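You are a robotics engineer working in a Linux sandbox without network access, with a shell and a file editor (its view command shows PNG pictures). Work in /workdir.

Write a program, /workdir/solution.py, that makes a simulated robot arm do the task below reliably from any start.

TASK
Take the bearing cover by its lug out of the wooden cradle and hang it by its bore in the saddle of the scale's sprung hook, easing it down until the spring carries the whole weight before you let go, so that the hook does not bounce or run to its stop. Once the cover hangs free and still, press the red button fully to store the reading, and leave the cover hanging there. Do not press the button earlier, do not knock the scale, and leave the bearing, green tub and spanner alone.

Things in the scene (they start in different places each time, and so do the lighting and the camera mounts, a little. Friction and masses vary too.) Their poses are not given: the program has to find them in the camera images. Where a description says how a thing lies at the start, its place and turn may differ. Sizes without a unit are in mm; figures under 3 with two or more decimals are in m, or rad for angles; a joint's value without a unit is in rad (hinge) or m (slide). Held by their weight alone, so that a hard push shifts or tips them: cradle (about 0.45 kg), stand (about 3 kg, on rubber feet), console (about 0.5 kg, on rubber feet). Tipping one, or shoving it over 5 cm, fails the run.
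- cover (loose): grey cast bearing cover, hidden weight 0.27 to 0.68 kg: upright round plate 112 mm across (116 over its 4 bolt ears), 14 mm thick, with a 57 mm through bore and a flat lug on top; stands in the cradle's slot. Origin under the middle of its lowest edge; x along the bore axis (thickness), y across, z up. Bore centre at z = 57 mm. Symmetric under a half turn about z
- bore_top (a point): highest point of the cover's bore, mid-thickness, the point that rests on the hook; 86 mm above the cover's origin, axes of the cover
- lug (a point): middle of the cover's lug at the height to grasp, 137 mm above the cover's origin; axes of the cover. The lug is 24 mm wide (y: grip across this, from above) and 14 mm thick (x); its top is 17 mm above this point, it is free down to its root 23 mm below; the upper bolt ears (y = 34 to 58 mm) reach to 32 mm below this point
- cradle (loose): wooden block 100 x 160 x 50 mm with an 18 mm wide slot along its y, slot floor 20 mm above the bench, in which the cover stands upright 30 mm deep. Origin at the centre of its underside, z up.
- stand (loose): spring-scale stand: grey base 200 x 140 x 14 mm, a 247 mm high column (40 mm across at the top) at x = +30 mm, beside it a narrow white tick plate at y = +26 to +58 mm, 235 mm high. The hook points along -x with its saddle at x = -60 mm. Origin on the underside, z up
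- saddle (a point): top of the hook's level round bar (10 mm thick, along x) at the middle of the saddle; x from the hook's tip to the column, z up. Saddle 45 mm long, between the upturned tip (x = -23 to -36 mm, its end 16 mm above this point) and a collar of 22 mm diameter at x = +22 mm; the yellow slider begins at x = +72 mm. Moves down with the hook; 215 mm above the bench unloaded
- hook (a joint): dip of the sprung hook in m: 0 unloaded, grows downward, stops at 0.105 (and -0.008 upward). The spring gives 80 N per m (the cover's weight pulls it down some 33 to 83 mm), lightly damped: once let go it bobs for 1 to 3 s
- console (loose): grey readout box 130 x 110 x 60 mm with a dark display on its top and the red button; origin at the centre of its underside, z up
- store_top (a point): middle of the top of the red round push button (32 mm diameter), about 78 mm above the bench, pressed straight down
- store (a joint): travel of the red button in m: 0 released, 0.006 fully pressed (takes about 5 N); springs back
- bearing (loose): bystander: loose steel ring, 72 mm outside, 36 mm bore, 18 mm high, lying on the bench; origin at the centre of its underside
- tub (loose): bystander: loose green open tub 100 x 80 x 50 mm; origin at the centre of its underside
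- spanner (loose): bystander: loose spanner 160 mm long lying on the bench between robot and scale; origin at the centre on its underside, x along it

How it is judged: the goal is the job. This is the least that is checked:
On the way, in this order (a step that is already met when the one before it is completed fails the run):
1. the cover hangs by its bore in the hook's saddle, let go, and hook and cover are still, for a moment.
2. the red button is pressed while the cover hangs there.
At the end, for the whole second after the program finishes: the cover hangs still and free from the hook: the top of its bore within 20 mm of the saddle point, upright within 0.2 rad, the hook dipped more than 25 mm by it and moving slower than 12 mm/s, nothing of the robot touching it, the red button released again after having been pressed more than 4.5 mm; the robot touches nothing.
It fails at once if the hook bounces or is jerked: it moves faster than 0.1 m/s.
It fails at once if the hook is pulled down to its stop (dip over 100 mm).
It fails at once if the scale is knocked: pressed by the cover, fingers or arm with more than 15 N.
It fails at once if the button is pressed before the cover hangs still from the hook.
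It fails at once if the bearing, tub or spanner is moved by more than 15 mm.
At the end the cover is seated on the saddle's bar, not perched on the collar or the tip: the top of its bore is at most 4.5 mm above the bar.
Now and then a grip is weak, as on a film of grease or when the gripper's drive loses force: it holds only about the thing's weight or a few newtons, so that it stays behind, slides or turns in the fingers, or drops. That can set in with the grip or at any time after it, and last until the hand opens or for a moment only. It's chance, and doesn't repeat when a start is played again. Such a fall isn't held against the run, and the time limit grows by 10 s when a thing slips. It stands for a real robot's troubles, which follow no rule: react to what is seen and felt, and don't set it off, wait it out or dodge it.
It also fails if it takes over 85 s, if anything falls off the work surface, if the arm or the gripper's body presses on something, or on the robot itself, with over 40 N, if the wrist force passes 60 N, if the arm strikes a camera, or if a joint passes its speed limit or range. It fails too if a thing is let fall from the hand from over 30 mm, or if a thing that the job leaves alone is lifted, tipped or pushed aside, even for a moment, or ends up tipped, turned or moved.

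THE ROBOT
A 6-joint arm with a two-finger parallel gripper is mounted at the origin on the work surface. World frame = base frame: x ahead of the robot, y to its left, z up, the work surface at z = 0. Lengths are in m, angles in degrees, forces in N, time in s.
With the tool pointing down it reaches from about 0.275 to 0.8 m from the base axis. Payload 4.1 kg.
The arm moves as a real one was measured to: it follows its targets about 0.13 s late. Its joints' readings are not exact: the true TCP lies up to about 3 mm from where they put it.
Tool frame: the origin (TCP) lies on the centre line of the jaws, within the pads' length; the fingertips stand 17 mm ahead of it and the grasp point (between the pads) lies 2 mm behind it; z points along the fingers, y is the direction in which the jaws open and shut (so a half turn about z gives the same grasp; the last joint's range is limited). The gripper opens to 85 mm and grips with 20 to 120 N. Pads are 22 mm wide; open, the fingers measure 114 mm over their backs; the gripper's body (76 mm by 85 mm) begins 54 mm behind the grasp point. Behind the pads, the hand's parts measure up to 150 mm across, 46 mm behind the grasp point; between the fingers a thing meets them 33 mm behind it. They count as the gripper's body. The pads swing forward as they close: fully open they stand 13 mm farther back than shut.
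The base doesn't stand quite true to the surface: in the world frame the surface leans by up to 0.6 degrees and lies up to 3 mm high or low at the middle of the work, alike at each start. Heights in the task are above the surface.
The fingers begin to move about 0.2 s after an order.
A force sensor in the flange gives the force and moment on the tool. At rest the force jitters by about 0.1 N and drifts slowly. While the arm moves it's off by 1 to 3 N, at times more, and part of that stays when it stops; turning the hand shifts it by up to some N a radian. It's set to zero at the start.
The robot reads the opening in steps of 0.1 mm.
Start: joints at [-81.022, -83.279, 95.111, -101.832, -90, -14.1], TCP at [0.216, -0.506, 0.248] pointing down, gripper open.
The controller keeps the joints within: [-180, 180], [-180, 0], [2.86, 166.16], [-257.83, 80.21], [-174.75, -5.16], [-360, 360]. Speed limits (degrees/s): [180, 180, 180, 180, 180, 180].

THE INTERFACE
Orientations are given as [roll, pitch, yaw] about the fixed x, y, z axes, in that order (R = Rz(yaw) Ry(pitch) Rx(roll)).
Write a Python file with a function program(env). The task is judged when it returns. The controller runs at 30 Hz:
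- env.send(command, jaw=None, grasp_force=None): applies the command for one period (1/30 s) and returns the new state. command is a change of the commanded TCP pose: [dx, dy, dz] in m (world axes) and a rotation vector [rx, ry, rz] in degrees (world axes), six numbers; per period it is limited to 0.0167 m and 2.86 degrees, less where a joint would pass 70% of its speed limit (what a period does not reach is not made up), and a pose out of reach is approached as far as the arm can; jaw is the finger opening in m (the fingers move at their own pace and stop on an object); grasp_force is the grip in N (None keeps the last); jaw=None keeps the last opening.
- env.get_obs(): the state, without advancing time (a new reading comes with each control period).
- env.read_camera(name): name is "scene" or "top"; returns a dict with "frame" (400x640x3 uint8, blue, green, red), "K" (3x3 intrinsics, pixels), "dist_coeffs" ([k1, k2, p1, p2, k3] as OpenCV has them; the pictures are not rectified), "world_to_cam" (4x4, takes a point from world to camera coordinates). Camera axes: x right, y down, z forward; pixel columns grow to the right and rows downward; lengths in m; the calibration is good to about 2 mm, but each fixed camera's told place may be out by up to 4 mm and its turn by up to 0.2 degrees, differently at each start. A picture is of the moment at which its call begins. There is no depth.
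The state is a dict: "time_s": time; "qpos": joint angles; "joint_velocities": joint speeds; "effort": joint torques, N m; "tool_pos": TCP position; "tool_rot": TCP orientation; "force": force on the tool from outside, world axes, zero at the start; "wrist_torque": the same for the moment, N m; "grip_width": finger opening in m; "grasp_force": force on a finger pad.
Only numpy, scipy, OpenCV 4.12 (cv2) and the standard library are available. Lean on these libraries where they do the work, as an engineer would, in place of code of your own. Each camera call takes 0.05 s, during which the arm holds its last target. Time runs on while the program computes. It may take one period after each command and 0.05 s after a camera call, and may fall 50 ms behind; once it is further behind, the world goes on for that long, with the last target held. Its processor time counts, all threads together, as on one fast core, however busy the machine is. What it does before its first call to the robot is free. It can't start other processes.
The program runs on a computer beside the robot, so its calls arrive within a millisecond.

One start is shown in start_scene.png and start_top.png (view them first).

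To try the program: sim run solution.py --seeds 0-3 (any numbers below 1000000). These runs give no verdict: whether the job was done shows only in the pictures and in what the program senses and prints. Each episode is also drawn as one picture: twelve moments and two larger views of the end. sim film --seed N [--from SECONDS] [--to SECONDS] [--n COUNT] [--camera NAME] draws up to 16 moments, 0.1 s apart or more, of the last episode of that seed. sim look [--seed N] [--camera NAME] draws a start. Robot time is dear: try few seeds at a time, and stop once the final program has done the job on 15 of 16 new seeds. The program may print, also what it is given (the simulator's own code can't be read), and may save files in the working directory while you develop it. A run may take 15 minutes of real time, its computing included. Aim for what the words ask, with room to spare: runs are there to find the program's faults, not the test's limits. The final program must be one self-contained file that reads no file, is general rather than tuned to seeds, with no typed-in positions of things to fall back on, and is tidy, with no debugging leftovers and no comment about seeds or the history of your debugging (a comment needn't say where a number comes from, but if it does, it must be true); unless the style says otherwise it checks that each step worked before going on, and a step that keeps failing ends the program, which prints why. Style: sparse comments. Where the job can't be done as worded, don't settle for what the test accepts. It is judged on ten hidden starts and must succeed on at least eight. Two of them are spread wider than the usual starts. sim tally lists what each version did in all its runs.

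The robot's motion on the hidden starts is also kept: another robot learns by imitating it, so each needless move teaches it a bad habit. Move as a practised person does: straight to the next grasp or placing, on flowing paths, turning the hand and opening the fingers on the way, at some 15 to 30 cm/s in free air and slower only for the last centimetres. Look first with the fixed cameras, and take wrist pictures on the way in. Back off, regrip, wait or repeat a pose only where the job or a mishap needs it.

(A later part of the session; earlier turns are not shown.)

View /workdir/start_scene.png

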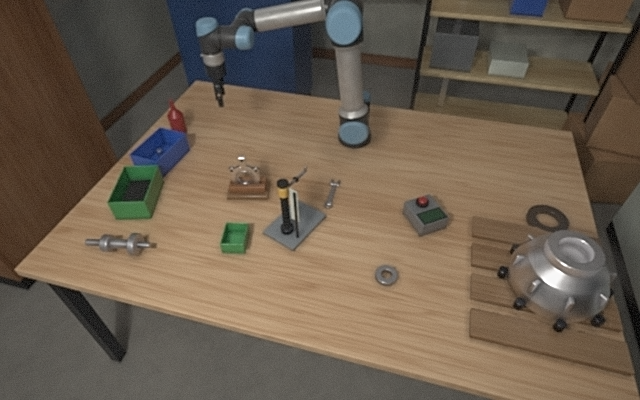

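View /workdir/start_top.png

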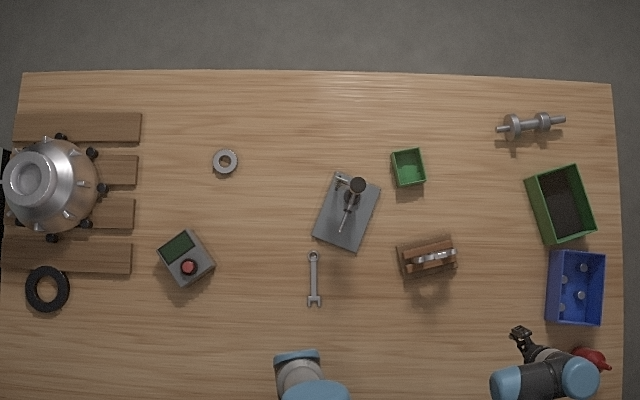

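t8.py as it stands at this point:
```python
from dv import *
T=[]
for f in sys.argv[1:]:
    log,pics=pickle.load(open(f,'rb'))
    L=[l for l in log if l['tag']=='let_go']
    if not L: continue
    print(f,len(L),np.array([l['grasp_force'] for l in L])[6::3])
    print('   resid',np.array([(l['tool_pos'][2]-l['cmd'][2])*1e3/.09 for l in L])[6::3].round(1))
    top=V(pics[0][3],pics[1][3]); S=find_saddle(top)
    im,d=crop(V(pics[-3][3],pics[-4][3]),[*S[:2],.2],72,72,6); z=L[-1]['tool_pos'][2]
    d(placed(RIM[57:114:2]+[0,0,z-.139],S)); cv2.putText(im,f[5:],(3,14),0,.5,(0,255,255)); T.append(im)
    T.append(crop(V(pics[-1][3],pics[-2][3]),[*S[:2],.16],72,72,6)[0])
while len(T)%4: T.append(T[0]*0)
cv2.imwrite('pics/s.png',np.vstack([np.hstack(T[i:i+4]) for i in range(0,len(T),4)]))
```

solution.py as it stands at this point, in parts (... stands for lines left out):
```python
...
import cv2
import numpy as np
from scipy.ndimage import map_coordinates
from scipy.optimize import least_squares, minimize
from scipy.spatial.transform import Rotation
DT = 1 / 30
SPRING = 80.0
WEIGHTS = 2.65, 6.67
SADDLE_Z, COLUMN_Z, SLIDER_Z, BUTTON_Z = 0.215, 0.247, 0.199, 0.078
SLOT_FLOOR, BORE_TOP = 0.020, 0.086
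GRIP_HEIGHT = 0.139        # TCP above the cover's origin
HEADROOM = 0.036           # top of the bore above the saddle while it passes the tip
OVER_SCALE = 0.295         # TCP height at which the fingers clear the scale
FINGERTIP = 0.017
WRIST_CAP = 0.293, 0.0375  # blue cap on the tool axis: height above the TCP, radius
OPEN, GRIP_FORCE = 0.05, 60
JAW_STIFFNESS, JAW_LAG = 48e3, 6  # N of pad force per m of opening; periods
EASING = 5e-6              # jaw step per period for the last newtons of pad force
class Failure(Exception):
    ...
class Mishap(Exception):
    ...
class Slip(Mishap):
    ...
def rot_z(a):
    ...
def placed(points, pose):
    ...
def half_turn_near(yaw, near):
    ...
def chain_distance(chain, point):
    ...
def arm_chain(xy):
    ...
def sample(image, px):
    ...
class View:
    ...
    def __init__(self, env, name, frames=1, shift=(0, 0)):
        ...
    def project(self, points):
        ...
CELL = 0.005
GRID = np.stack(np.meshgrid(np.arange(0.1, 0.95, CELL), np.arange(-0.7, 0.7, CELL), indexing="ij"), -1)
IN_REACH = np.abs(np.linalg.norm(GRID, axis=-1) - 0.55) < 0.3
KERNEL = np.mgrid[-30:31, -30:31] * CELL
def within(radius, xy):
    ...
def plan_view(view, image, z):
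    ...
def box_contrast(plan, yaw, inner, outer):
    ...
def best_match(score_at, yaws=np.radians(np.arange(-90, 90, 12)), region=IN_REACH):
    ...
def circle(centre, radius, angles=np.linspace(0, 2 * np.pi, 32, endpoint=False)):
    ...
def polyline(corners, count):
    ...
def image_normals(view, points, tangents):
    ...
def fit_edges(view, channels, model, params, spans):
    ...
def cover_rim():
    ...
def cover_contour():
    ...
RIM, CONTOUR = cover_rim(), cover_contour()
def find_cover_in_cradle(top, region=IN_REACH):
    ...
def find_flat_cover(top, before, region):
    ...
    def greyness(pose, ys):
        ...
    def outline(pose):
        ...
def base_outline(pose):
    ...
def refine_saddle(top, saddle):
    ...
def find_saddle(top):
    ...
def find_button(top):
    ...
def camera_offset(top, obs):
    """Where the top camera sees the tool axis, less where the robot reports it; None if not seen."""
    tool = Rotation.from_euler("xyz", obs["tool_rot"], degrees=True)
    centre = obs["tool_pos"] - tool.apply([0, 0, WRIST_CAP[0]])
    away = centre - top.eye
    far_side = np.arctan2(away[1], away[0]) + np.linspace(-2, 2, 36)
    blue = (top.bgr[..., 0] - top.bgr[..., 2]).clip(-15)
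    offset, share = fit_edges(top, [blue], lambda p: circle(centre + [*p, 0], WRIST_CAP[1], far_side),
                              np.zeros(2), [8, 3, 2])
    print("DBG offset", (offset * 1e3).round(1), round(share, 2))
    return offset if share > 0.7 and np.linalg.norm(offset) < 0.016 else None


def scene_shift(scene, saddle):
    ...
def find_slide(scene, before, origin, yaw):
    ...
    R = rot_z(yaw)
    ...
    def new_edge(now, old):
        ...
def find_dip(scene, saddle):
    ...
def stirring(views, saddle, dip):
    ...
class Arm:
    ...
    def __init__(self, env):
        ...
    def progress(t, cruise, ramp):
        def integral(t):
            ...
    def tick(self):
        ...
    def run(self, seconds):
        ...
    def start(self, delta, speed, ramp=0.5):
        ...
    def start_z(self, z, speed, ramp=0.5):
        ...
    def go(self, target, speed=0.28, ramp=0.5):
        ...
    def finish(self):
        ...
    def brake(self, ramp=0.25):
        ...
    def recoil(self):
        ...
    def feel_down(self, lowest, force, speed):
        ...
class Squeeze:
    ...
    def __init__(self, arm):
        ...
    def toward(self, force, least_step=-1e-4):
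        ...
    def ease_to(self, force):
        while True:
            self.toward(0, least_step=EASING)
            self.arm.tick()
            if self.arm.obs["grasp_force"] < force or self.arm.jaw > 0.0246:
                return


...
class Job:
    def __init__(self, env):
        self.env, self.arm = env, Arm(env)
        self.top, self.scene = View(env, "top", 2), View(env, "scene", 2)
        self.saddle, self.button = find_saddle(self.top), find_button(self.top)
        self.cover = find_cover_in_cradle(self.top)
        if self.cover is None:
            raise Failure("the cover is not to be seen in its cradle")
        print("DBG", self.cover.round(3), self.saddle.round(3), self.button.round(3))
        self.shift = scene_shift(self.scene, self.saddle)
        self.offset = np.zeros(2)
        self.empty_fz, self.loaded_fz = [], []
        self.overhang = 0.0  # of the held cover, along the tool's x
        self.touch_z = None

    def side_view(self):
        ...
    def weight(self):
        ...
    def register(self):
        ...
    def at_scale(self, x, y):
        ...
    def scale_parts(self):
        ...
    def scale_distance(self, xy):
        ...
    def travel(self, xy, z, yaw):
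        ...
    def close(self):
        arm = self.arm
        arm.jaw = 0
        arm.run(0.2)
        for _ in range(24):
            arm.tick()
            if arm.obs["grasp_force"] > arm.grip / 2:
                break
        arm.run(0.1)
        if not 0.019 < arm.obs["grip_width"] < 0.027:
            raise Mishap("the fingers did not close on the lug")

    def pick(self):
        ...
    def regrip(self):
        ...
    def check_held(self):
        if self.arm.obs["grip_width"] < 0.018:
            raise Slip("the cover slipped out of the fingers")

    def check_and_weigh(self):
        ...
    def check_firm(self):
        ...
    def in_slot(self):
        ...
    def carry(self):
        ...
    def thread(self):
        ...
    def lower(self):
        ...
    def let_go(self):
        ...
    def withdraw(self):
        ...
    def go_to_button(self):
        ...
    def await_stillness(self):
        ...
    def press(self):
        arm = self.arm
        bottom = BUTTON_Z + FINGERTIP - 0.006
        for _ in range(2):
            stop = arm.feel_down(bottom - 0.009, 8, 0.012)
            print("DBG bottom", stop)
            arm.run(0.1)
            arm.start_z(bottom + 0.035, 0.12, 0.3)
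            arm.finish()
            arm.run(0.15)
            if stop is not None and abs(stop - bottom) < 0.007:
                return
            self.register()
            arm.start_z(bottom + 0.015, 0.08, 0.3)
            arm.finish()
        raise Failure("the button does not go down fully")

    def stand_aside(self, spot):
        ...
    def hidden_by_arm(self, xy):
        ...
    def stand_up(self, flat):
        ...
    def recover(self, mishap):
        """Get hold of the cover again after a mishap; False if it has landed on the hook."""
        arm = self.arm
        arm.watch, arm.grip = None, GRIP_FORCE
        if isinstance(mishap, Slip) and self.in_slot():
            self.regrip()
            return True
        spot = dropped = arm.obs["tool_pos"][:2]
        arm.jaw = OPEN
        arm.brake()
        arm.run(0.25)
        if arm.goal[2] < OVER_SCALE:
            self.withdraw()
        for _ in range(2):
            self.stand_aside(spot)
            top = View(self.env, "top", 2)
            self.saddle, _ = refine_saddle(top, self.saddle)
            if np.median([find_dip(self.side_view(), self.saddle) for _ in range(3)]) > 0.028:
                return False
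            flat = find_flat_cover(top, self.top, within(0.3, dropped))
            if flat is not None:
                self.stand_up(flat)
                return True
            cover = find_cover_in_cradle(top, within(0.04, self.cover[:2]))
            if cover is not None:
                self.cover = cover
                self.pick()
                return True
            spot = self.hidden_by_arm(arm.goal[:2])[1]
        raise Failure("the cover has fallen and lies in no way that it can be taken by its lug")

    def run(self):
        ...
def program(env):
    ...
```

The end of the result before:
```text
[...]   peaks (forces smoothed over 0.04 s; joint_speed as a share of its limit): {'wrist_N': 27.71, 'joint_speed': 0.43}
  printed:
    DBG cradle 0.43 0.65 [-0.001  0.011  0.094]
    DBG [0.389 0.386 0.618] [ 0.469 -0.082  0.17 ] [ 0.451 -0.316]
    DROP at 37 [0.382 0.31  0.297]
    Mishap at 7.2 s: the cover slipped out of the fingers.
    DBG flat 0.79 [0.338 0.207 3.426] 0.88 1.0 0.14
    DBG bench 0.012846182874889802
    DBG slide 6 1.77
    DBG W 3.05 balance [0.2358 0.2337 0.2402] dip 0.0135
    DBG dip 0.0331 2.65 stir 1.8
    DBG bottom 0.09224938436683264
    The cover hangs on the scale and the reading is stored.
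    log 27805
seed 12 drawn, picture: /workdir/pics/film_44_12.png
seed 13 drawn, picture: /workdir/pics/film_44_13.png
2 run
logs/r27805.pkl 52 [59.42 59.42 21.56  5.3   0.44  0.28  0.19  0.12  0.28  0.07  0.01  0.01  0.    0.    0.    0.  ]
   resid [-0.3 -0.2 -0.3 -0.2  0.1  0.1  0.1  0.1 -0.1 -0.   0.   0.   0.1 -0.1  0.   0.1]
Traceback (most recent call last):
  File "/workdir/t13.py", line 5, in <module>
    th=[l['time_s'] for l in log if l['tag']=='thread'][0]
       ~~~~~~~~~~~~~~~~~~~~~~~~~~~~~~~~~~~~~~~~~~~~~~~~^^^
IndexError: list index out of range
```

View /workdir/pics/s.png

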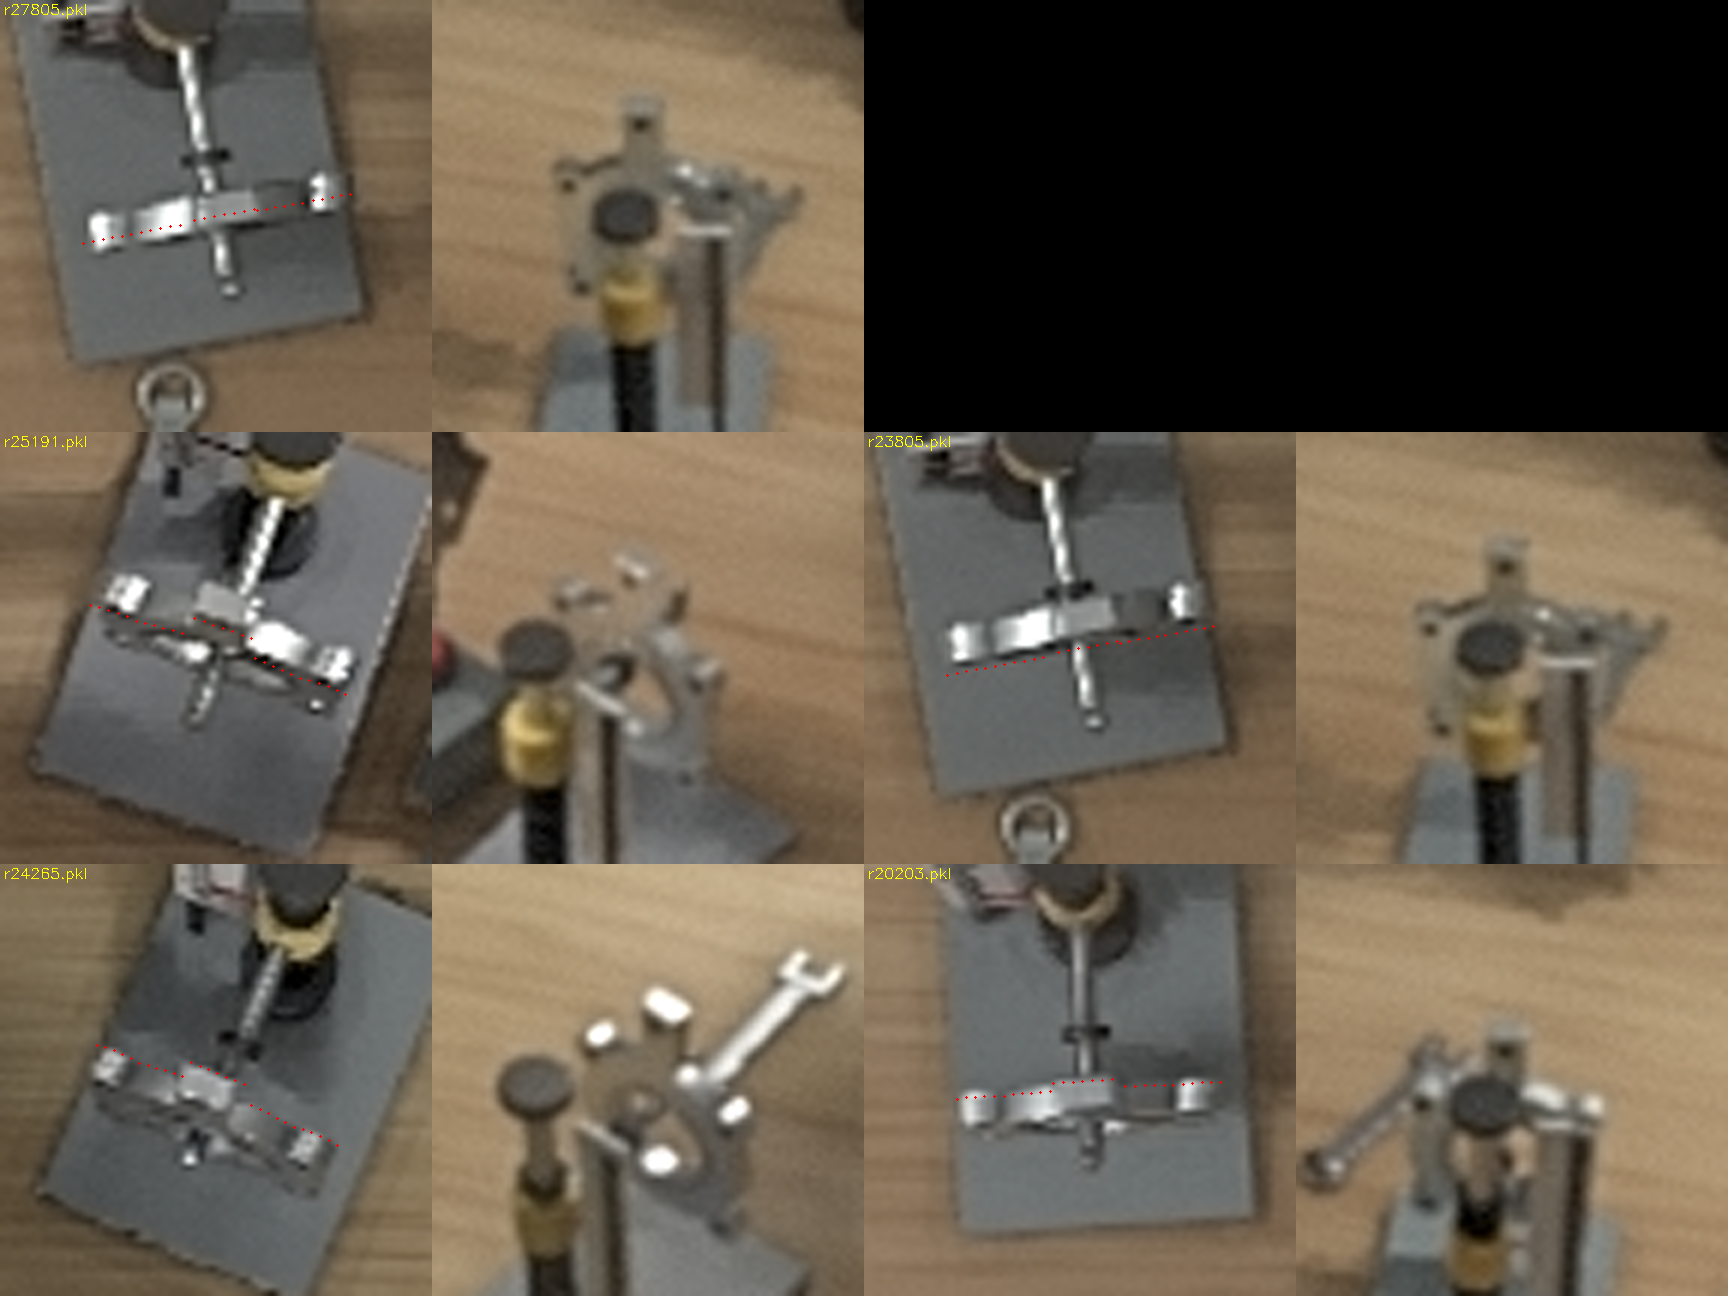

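```bash
cd /workdir; python3 - <<'E'
s=open('solution.py').read()
def rep(a,b):
    global s
    assert s.count(a)==1,a
    s=s.replace(a,b)
rep('self.toward(0, least_step=EASING)','self.toward(force + 1.5, least_step=EASING)')
rep('''        self.touch_z = None
''','''        self.touch_z = self.last_held = None
''')
rep('''        arm.run(0.1)
        if not 0.019''','''        arm.run(0.1)
        self.last_held = arm.obs["tool_pos"][:2]
        if not 0.019''')
rep('''slipped out of the fingers")
''','''slipped out of the fingers")
        self.last_held = self.arm.obs["tool_pos"][:2]
''')
rep('''        spot = dropped = arm.obs["tool_pos"][:2]
        arm.jaw = OPEN
''','''        spot, arm.jaw = self.last_held, OPEN
''')
rep('within(0.3, dropped)','within(0.3, self.last_held)')
open('solution.py','w').write(s)
E
cat > weak.py <<'E'
def HOOK(s,tag,jaw):
    n=sum(l['tag']=='carry' for l in s.log)
    if tag=='carry' and 4<=n and not any(l['tag']=='regrip' for l in s.log): return .0238
    return jaw
E
cat solution.py harness.py weak.py > dev.py; sim run dev.py --seeds 20 | grep -v -e 'DBG offset' -e drawn | tee o0.txt;  cat solution.py harness.py > dev.py; sim run dev.py --seeds 21-26 | grep -v -e drawn | tee o.txt; L=$(cat o0.txt o.txt | grep -o 'log [0-9]*' | sed 's/log \(.*\)/logs\/r\1.pkl/'); sed -i 's/\[6::3\]/[6::2]/g' t8.py; python3 t8.py $L | grep -v DBG; python3 plot.py $(echo $L | cut -d' ' -f1) pics/p0.png
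```

View /workdir/pics/s.png

View /workdir/pics/p0.png

```text
seed 20: ran (20.6 s, 0.13 s of it while the program computed)
  peaks (forces smoothed over 0.04 s; joint_speed as a share of its limit): {'wrist_N': 15.43, 'joint_speed': 0.49}
  printed:
    DBG stand 0.58 0.84 [0.73, -0.26]
    DBG button 0.52 1.0
    DBG cradle 0.54 0.6 [ 0.002 -0.01  -0.086]
    DBG [ 0.562 -0.285  0.438] [ 0.644 -0.103 -0.358] [0.536 0.36 ]
    Mishap at 4.0 s: the grip is weak.
    DBG slide 2 1.58
    DBG W 3.94 balance [0.2188 0.2205 0.2199] dip 0.023
    DBG dip 0.0479 3.83 stir 2.0
    DBG bottom 0.08947408701420807
    The cover hangs on the scale and the reading is stored.
    log 28299
1 run
seed 21: ran (21.68 s, 0.15 s of it while the program computed)
  peaks (forces smoothed over 0.04 s; joint_speed as a share of its limit): {'wrist_N': 14.38, 'joint_speed': 0.24}
  printed:
    DBG stand 0.61 0.8 [0.57, -0.06]
    DBG button 0.43 1.0
    DBG cradle 0.45 0.51 [ 0.006 -0.004  0.045]
    DBG [0.501 0.336 0.15 ] [ 0.515 -0.065 -0.017] [ 0.529 -0.38 ]
    DBG offset [4.7 5.2] 0.92
    DBG slide 0 1.59
    DBG offset [1.9 2.5] 0.97
    DBG W 3.39 balance [0.2256 0.2278 0.2418] dip 0.0178
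    DBG offset [1.5 0.9] 0.97
    DBG dip 0.0378 3.02 stir 2.2
    DBG bottom 0.0926763174611633
    The cover hangs on the scale and the reading is stored.
    log 31086
seed 22: ran (18.73 s, 0.17 s of it while the program computed)
  peaks (forces smoothed over 0.04 s; joint_speed as a share of its limit): {'wrist_N': 21.13, 'joint_speed': 0.45}
  printed:
    DBG stand 0.58 0.85 [0.68, -0.31]
    DBG button 0.49 1.0
    DBG cradle 0.88 0.64 [ 0.003  0.002 -0.04 ]
    DBG [ 0.533 -0.143  0.484] [ 0.654 -0.006  0.11 ] [0.43  0.149]
    DBG offset [-2.3 -3.5] 0.97
    DBG slide 1 1.62
    DBG offset [-0.3 -4. ] 0.94
    DBG W 4.76 balance [0.2085 0.214  0.2191] dip 0.0365
    DBG offset [-1.  -3.1] 1.0
    DBG dip 0.0602 4.82 stir 1.8
    DBG bottom 0.0901303012370797
    The cover hangs on the scale and the reading is stored.
    log 29616
seed 23: ran (19.82 s, 0.15 s of it while the program computed)
  peaks (forces smoothed over 0.04 s; joint_speed as a share of its limit): {'wrist_N': 17.62, 'joint_speed': 0.31}
  printed:
    DBG stand 0.61 0.81 [0.55, -0.18]
    DBG button 0.49 1.0
    DBG cradle 0.75 0.66 [ 0.002 -0.003 -0.084]
    DBG [ 0.442  0.187 -0.399] [0.627 0.019 0.33 ] [ 0.532 -0.254]
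    DBG offset [ 0.8 -4.4] 0.97
    DBG slide -3 1.8
    DBG offset [ 0.  -5.7] 1.0
    DBG W 5.8 balance [0.1955 0.1961 0.2003] dip 0.0446
    DBG offset [-1.6 -4.6] 0.94
    DBG dip 0.0696 5.57 stir 2.2
    DBG bottom 0.09189135019889896
    The cover hangs on the scale and the reading is stored.
    log 30369
seed 24: ran (22.81 s, 0.16 s of it while the program computed)
  peaks (forces smoothed over 0.04 s; joint_speed as a share of its limit): {'wrist_N': 16.18, 'joint_speed': 0.22}
  printed:
    DBG stand 0.65 0.84 [0.75, -0.15]
    DBG button 0.35 1.0
    DBG cradle 0.74 0.62 [ 0.003 -0.002  0.019]
    DBG [0.578 0.273 0.124] [ 0.636 -0.096  0.305] [ 0.513 -0.303]
    DBG offset [-3.   3.6] 0.94
    DBG slide 3 1.77
    DBG offset [-4.   3.6] 0.81
    DBG W 5.27 balance [0.2022 0.2065 0.2107] dip 0.042
    DBG offset [-4.5  4.6] 1.0
    DBG dip 0.0677 5.42 stir 7.2
    DBG dip 0.0676 5.41 stir 2.1
    DBG bottom 0.09224383087780012
    The cover hangs on the scale and the reading is stored.
    log 32371
seed 25: ran (20.43 s, 0.13 s of it while the program computed)
  peaks (forces smoothed over 0.04 s; joint_speed as a share of its limit): {'wrist_N': 19.68, 'joint_speed': 0.22}
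  printed:
    DBG stand 0.56 0.78 [0.57, -0.16]
    DBG button 0.31 1.0
    DBG cradle 0.5 0.57 [ 0.009 -0.001  0.055]
    DBG [ 0.524  0.114 -0.678] [ 0.581 -0.102 -0.415] [ 0.357 -0.272]
    DBG offset [-3.9 -3.6] 0.92
    DBG slide 5 1.6
    DBG offset [-4.5 -1.8] 0.81
    DBG W 4.57 balance [0.2159 0.2144 0.2181] dip 0.0275
    DBG offset [-2.7  0.4] 0.97
    DBG dip 0.0546 4.37 stir 1.7
    DBG bottom 0.09209715071127082
    The cover hangs on the scale and the reading is stored.
    log 33332
seed 26: ran (21.28 s, 0.15 s of it while the program computed)
  peaks (forces smoothed over 0.04 s; joint_speed as a share of its limit): {'wrist_N': 14.47, 'joint_speed': 0.39}
  printed:
    DBG stand 0.66 0.94 [0.3, -0.03]
    DBG button 0.44 1.0
    DBG cradle 0.53 0.61 [ 0.003  0.004 -0.096]
    DBG [0.528 0.334 0.428] [0.472 0.    0.058] [ 0.437 -0.332]
    DBG offset [-3.2 -1.6] 0.97
    DBG slide 2 1.39
    DBG offset [-6.7 -2.5] 0.94
    DBG W 3.76 balance [0.2209 0.2226 0.2304] dip 0.0204
    DBG offset [-7.3 -0.7] 1.0
    DBG dip 0.0463 3.7 stir 2.2
    DBG bottom 0.09253926615855601
    The cover hangs on the scale and the reading is stored.
    log 34348
6 run
logs/r28299.pkl 46 [62.25 62.25 27.93 18.74  5.85  0.6   0.28  0.24  0.19  0.14  0.1   0.06  0.03  0.03  0.03  0.04  0.07  0.    0.    0.  ]
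   resid [-0.3 -0.3 -0.4 -0.3 -0.3  0.  -0.   0.   0.   0.1  0.   0.  -0.1  0.   0.   0.   0.   0.  -0.1 -0.1]
logs/r31086.pkl 80 [60.6  60.6  27.2  18.7   7.59  0.63  0.77  0.66  0.59  0.55  0.53  0.44  0.46  0.49  0.51  0.48  0.47  0.46  0.45  0.43  0.42  0.42  0.41  0.41  0.41  0.44  0.41  0.23  0.14  0.12  0.07  0.02  0.03
  0.02  0.    0.    0.  ]
   resid [ 0.3  0.3  0.3  0.4  0.5  0.5  0.6  0.6  0.6  0.6  0.6  0.6  0.6  0.6  0.6  0.6  0.5  0.5  0.6  0.6  0.5  0.6  0.5  0.5  0.5  0.5  0.5  0.4  0.3  0.2  0.2  0.1  0.   0.1 -0.   0.1 -0. ]
logs/r29616.pkl 61 [67.24 67.24 37.21 29.05 17.91  4.81  3.82  3.42  3.02  2.56  2.16  1.76  1.37  0.97  0.58  0.26  0.12  0.04  0.01  0.01  0.01  0.01  0.    0.    0.    0.    0.    0.  ]
   resid [-0.5 -0.5 -0.5 -0.5 -0.5 -0.5 -0.5 -0.5 -0.4 -0.4 -0.4 -0.3 -0.2 -0.1 -0.1 -0.1  0.   0.   0.   0.2  0.1  0.   0.1  0.   0.2  0.1  0.1  0.2]
logs/r30369.pkl 48 [62.06 62.06 26.68 17.73  5.73  0.67  0.38  0.3   0.25  0.19  0.14  0.09  0.06  0.04  0.04  0.04  0.06  0.06  0.    0.    0.  ]
   resid [-0.3 -0.3 -0.3 -0.2 -0.2  0.   0.2  0.1  0.   0.1  0.   0.1  0.   0.   0.   0.1 -0.1 -0.1 -0.1 -0.1 -0.1]
logs/r32371.pkl 102 [62.19 62.19 23.76 17.5   6.    1.15  1.07  0.98  0.88  0.9   0.9   0.8   0.92  0.84  0.76  0.81  0.73  0.87  0.75  0.72  0.8   0.7   0.79  0.71  0.67  0.7   0.63  0.67  0.59  0.61  0.54  0.5   0.46
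  0.42  0.36  0.28  0.24  0.17  0.14  0.07  0.04  0.04  0.05  0.07  0.07  0.    0.    0.  ]
   resid [-0.   0.1  0.1 -0.   0.1  0.1  0.1  0.1 -0.   0.   0.2  0.1  0.1  0.2  0.1  0.2  0.2  0.2  0.2  0.2  0.1  0.2  0.1  0.2  0.1  0.3  0.1  0.1  0.2  0.1  0.   0.1  0.1 -0.  -0.   0.1  0.   0.1  0.1
  0.1  0.1  0.  -0.  -0.  -0.  -0.   0.  -0.1]
logs/r33332.pkl 85 [61.74 61.74 26.94 18.06  6.04  0.87  1.29  1.14  1.05  0.98  0.9   0.83  0.78  0.7   0.64  0.58  0.52  0.6   0.51  0.58  0.51  0.53  0.57  0.5   0.49  0.56  0.44  0.36  0.27  0.17  0.08  0.02  0.02
  0.02  0.03  0.05  0.    0.    0.    0.  ]
   resid [-0.4 -0.4 -0.6 -0.5 -0.6 -0.1 -0.1 -0.1 -0.1 -0.1 -0.1 -0.1 -0.1  0.  -0.1 -0.1 -0.1 -0.1 -0.1 -0.1  0.  -0.  -0.1 -0.2 -0.  -0.  -0.  -0.  -0.1 -0.  -0.1 -0.1 -0.  -0.1 -0.   0.  -0.1  0.  -0.1
 -0.1]
logs/r34348.pkl 69 [60.56 60.56 27.18 18.65  7.18  0.34  1.01  0.89  0.8   0.72  0.64  0.55  0.45  0.35  0.46  0.36  0.38  0.42  0.3   0.38  0.36  0.19  0.1   0.04  0.03  0.03  0.04  0.04  0.02  0.    0.    0.  ]
   resid [-0.2 -0.1 -0.3 -0.1 -0.2 -0.   0.1  0.1  0.1  0.1 -0.   0.   0.   0.1  0.1  0.   0.1  0.1  0.   0.1  0.  -0.   0.  -0.  -0.1 -0.1 -0.  -0.2 -0.2 -0.2 -0.2 -0. ]
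```

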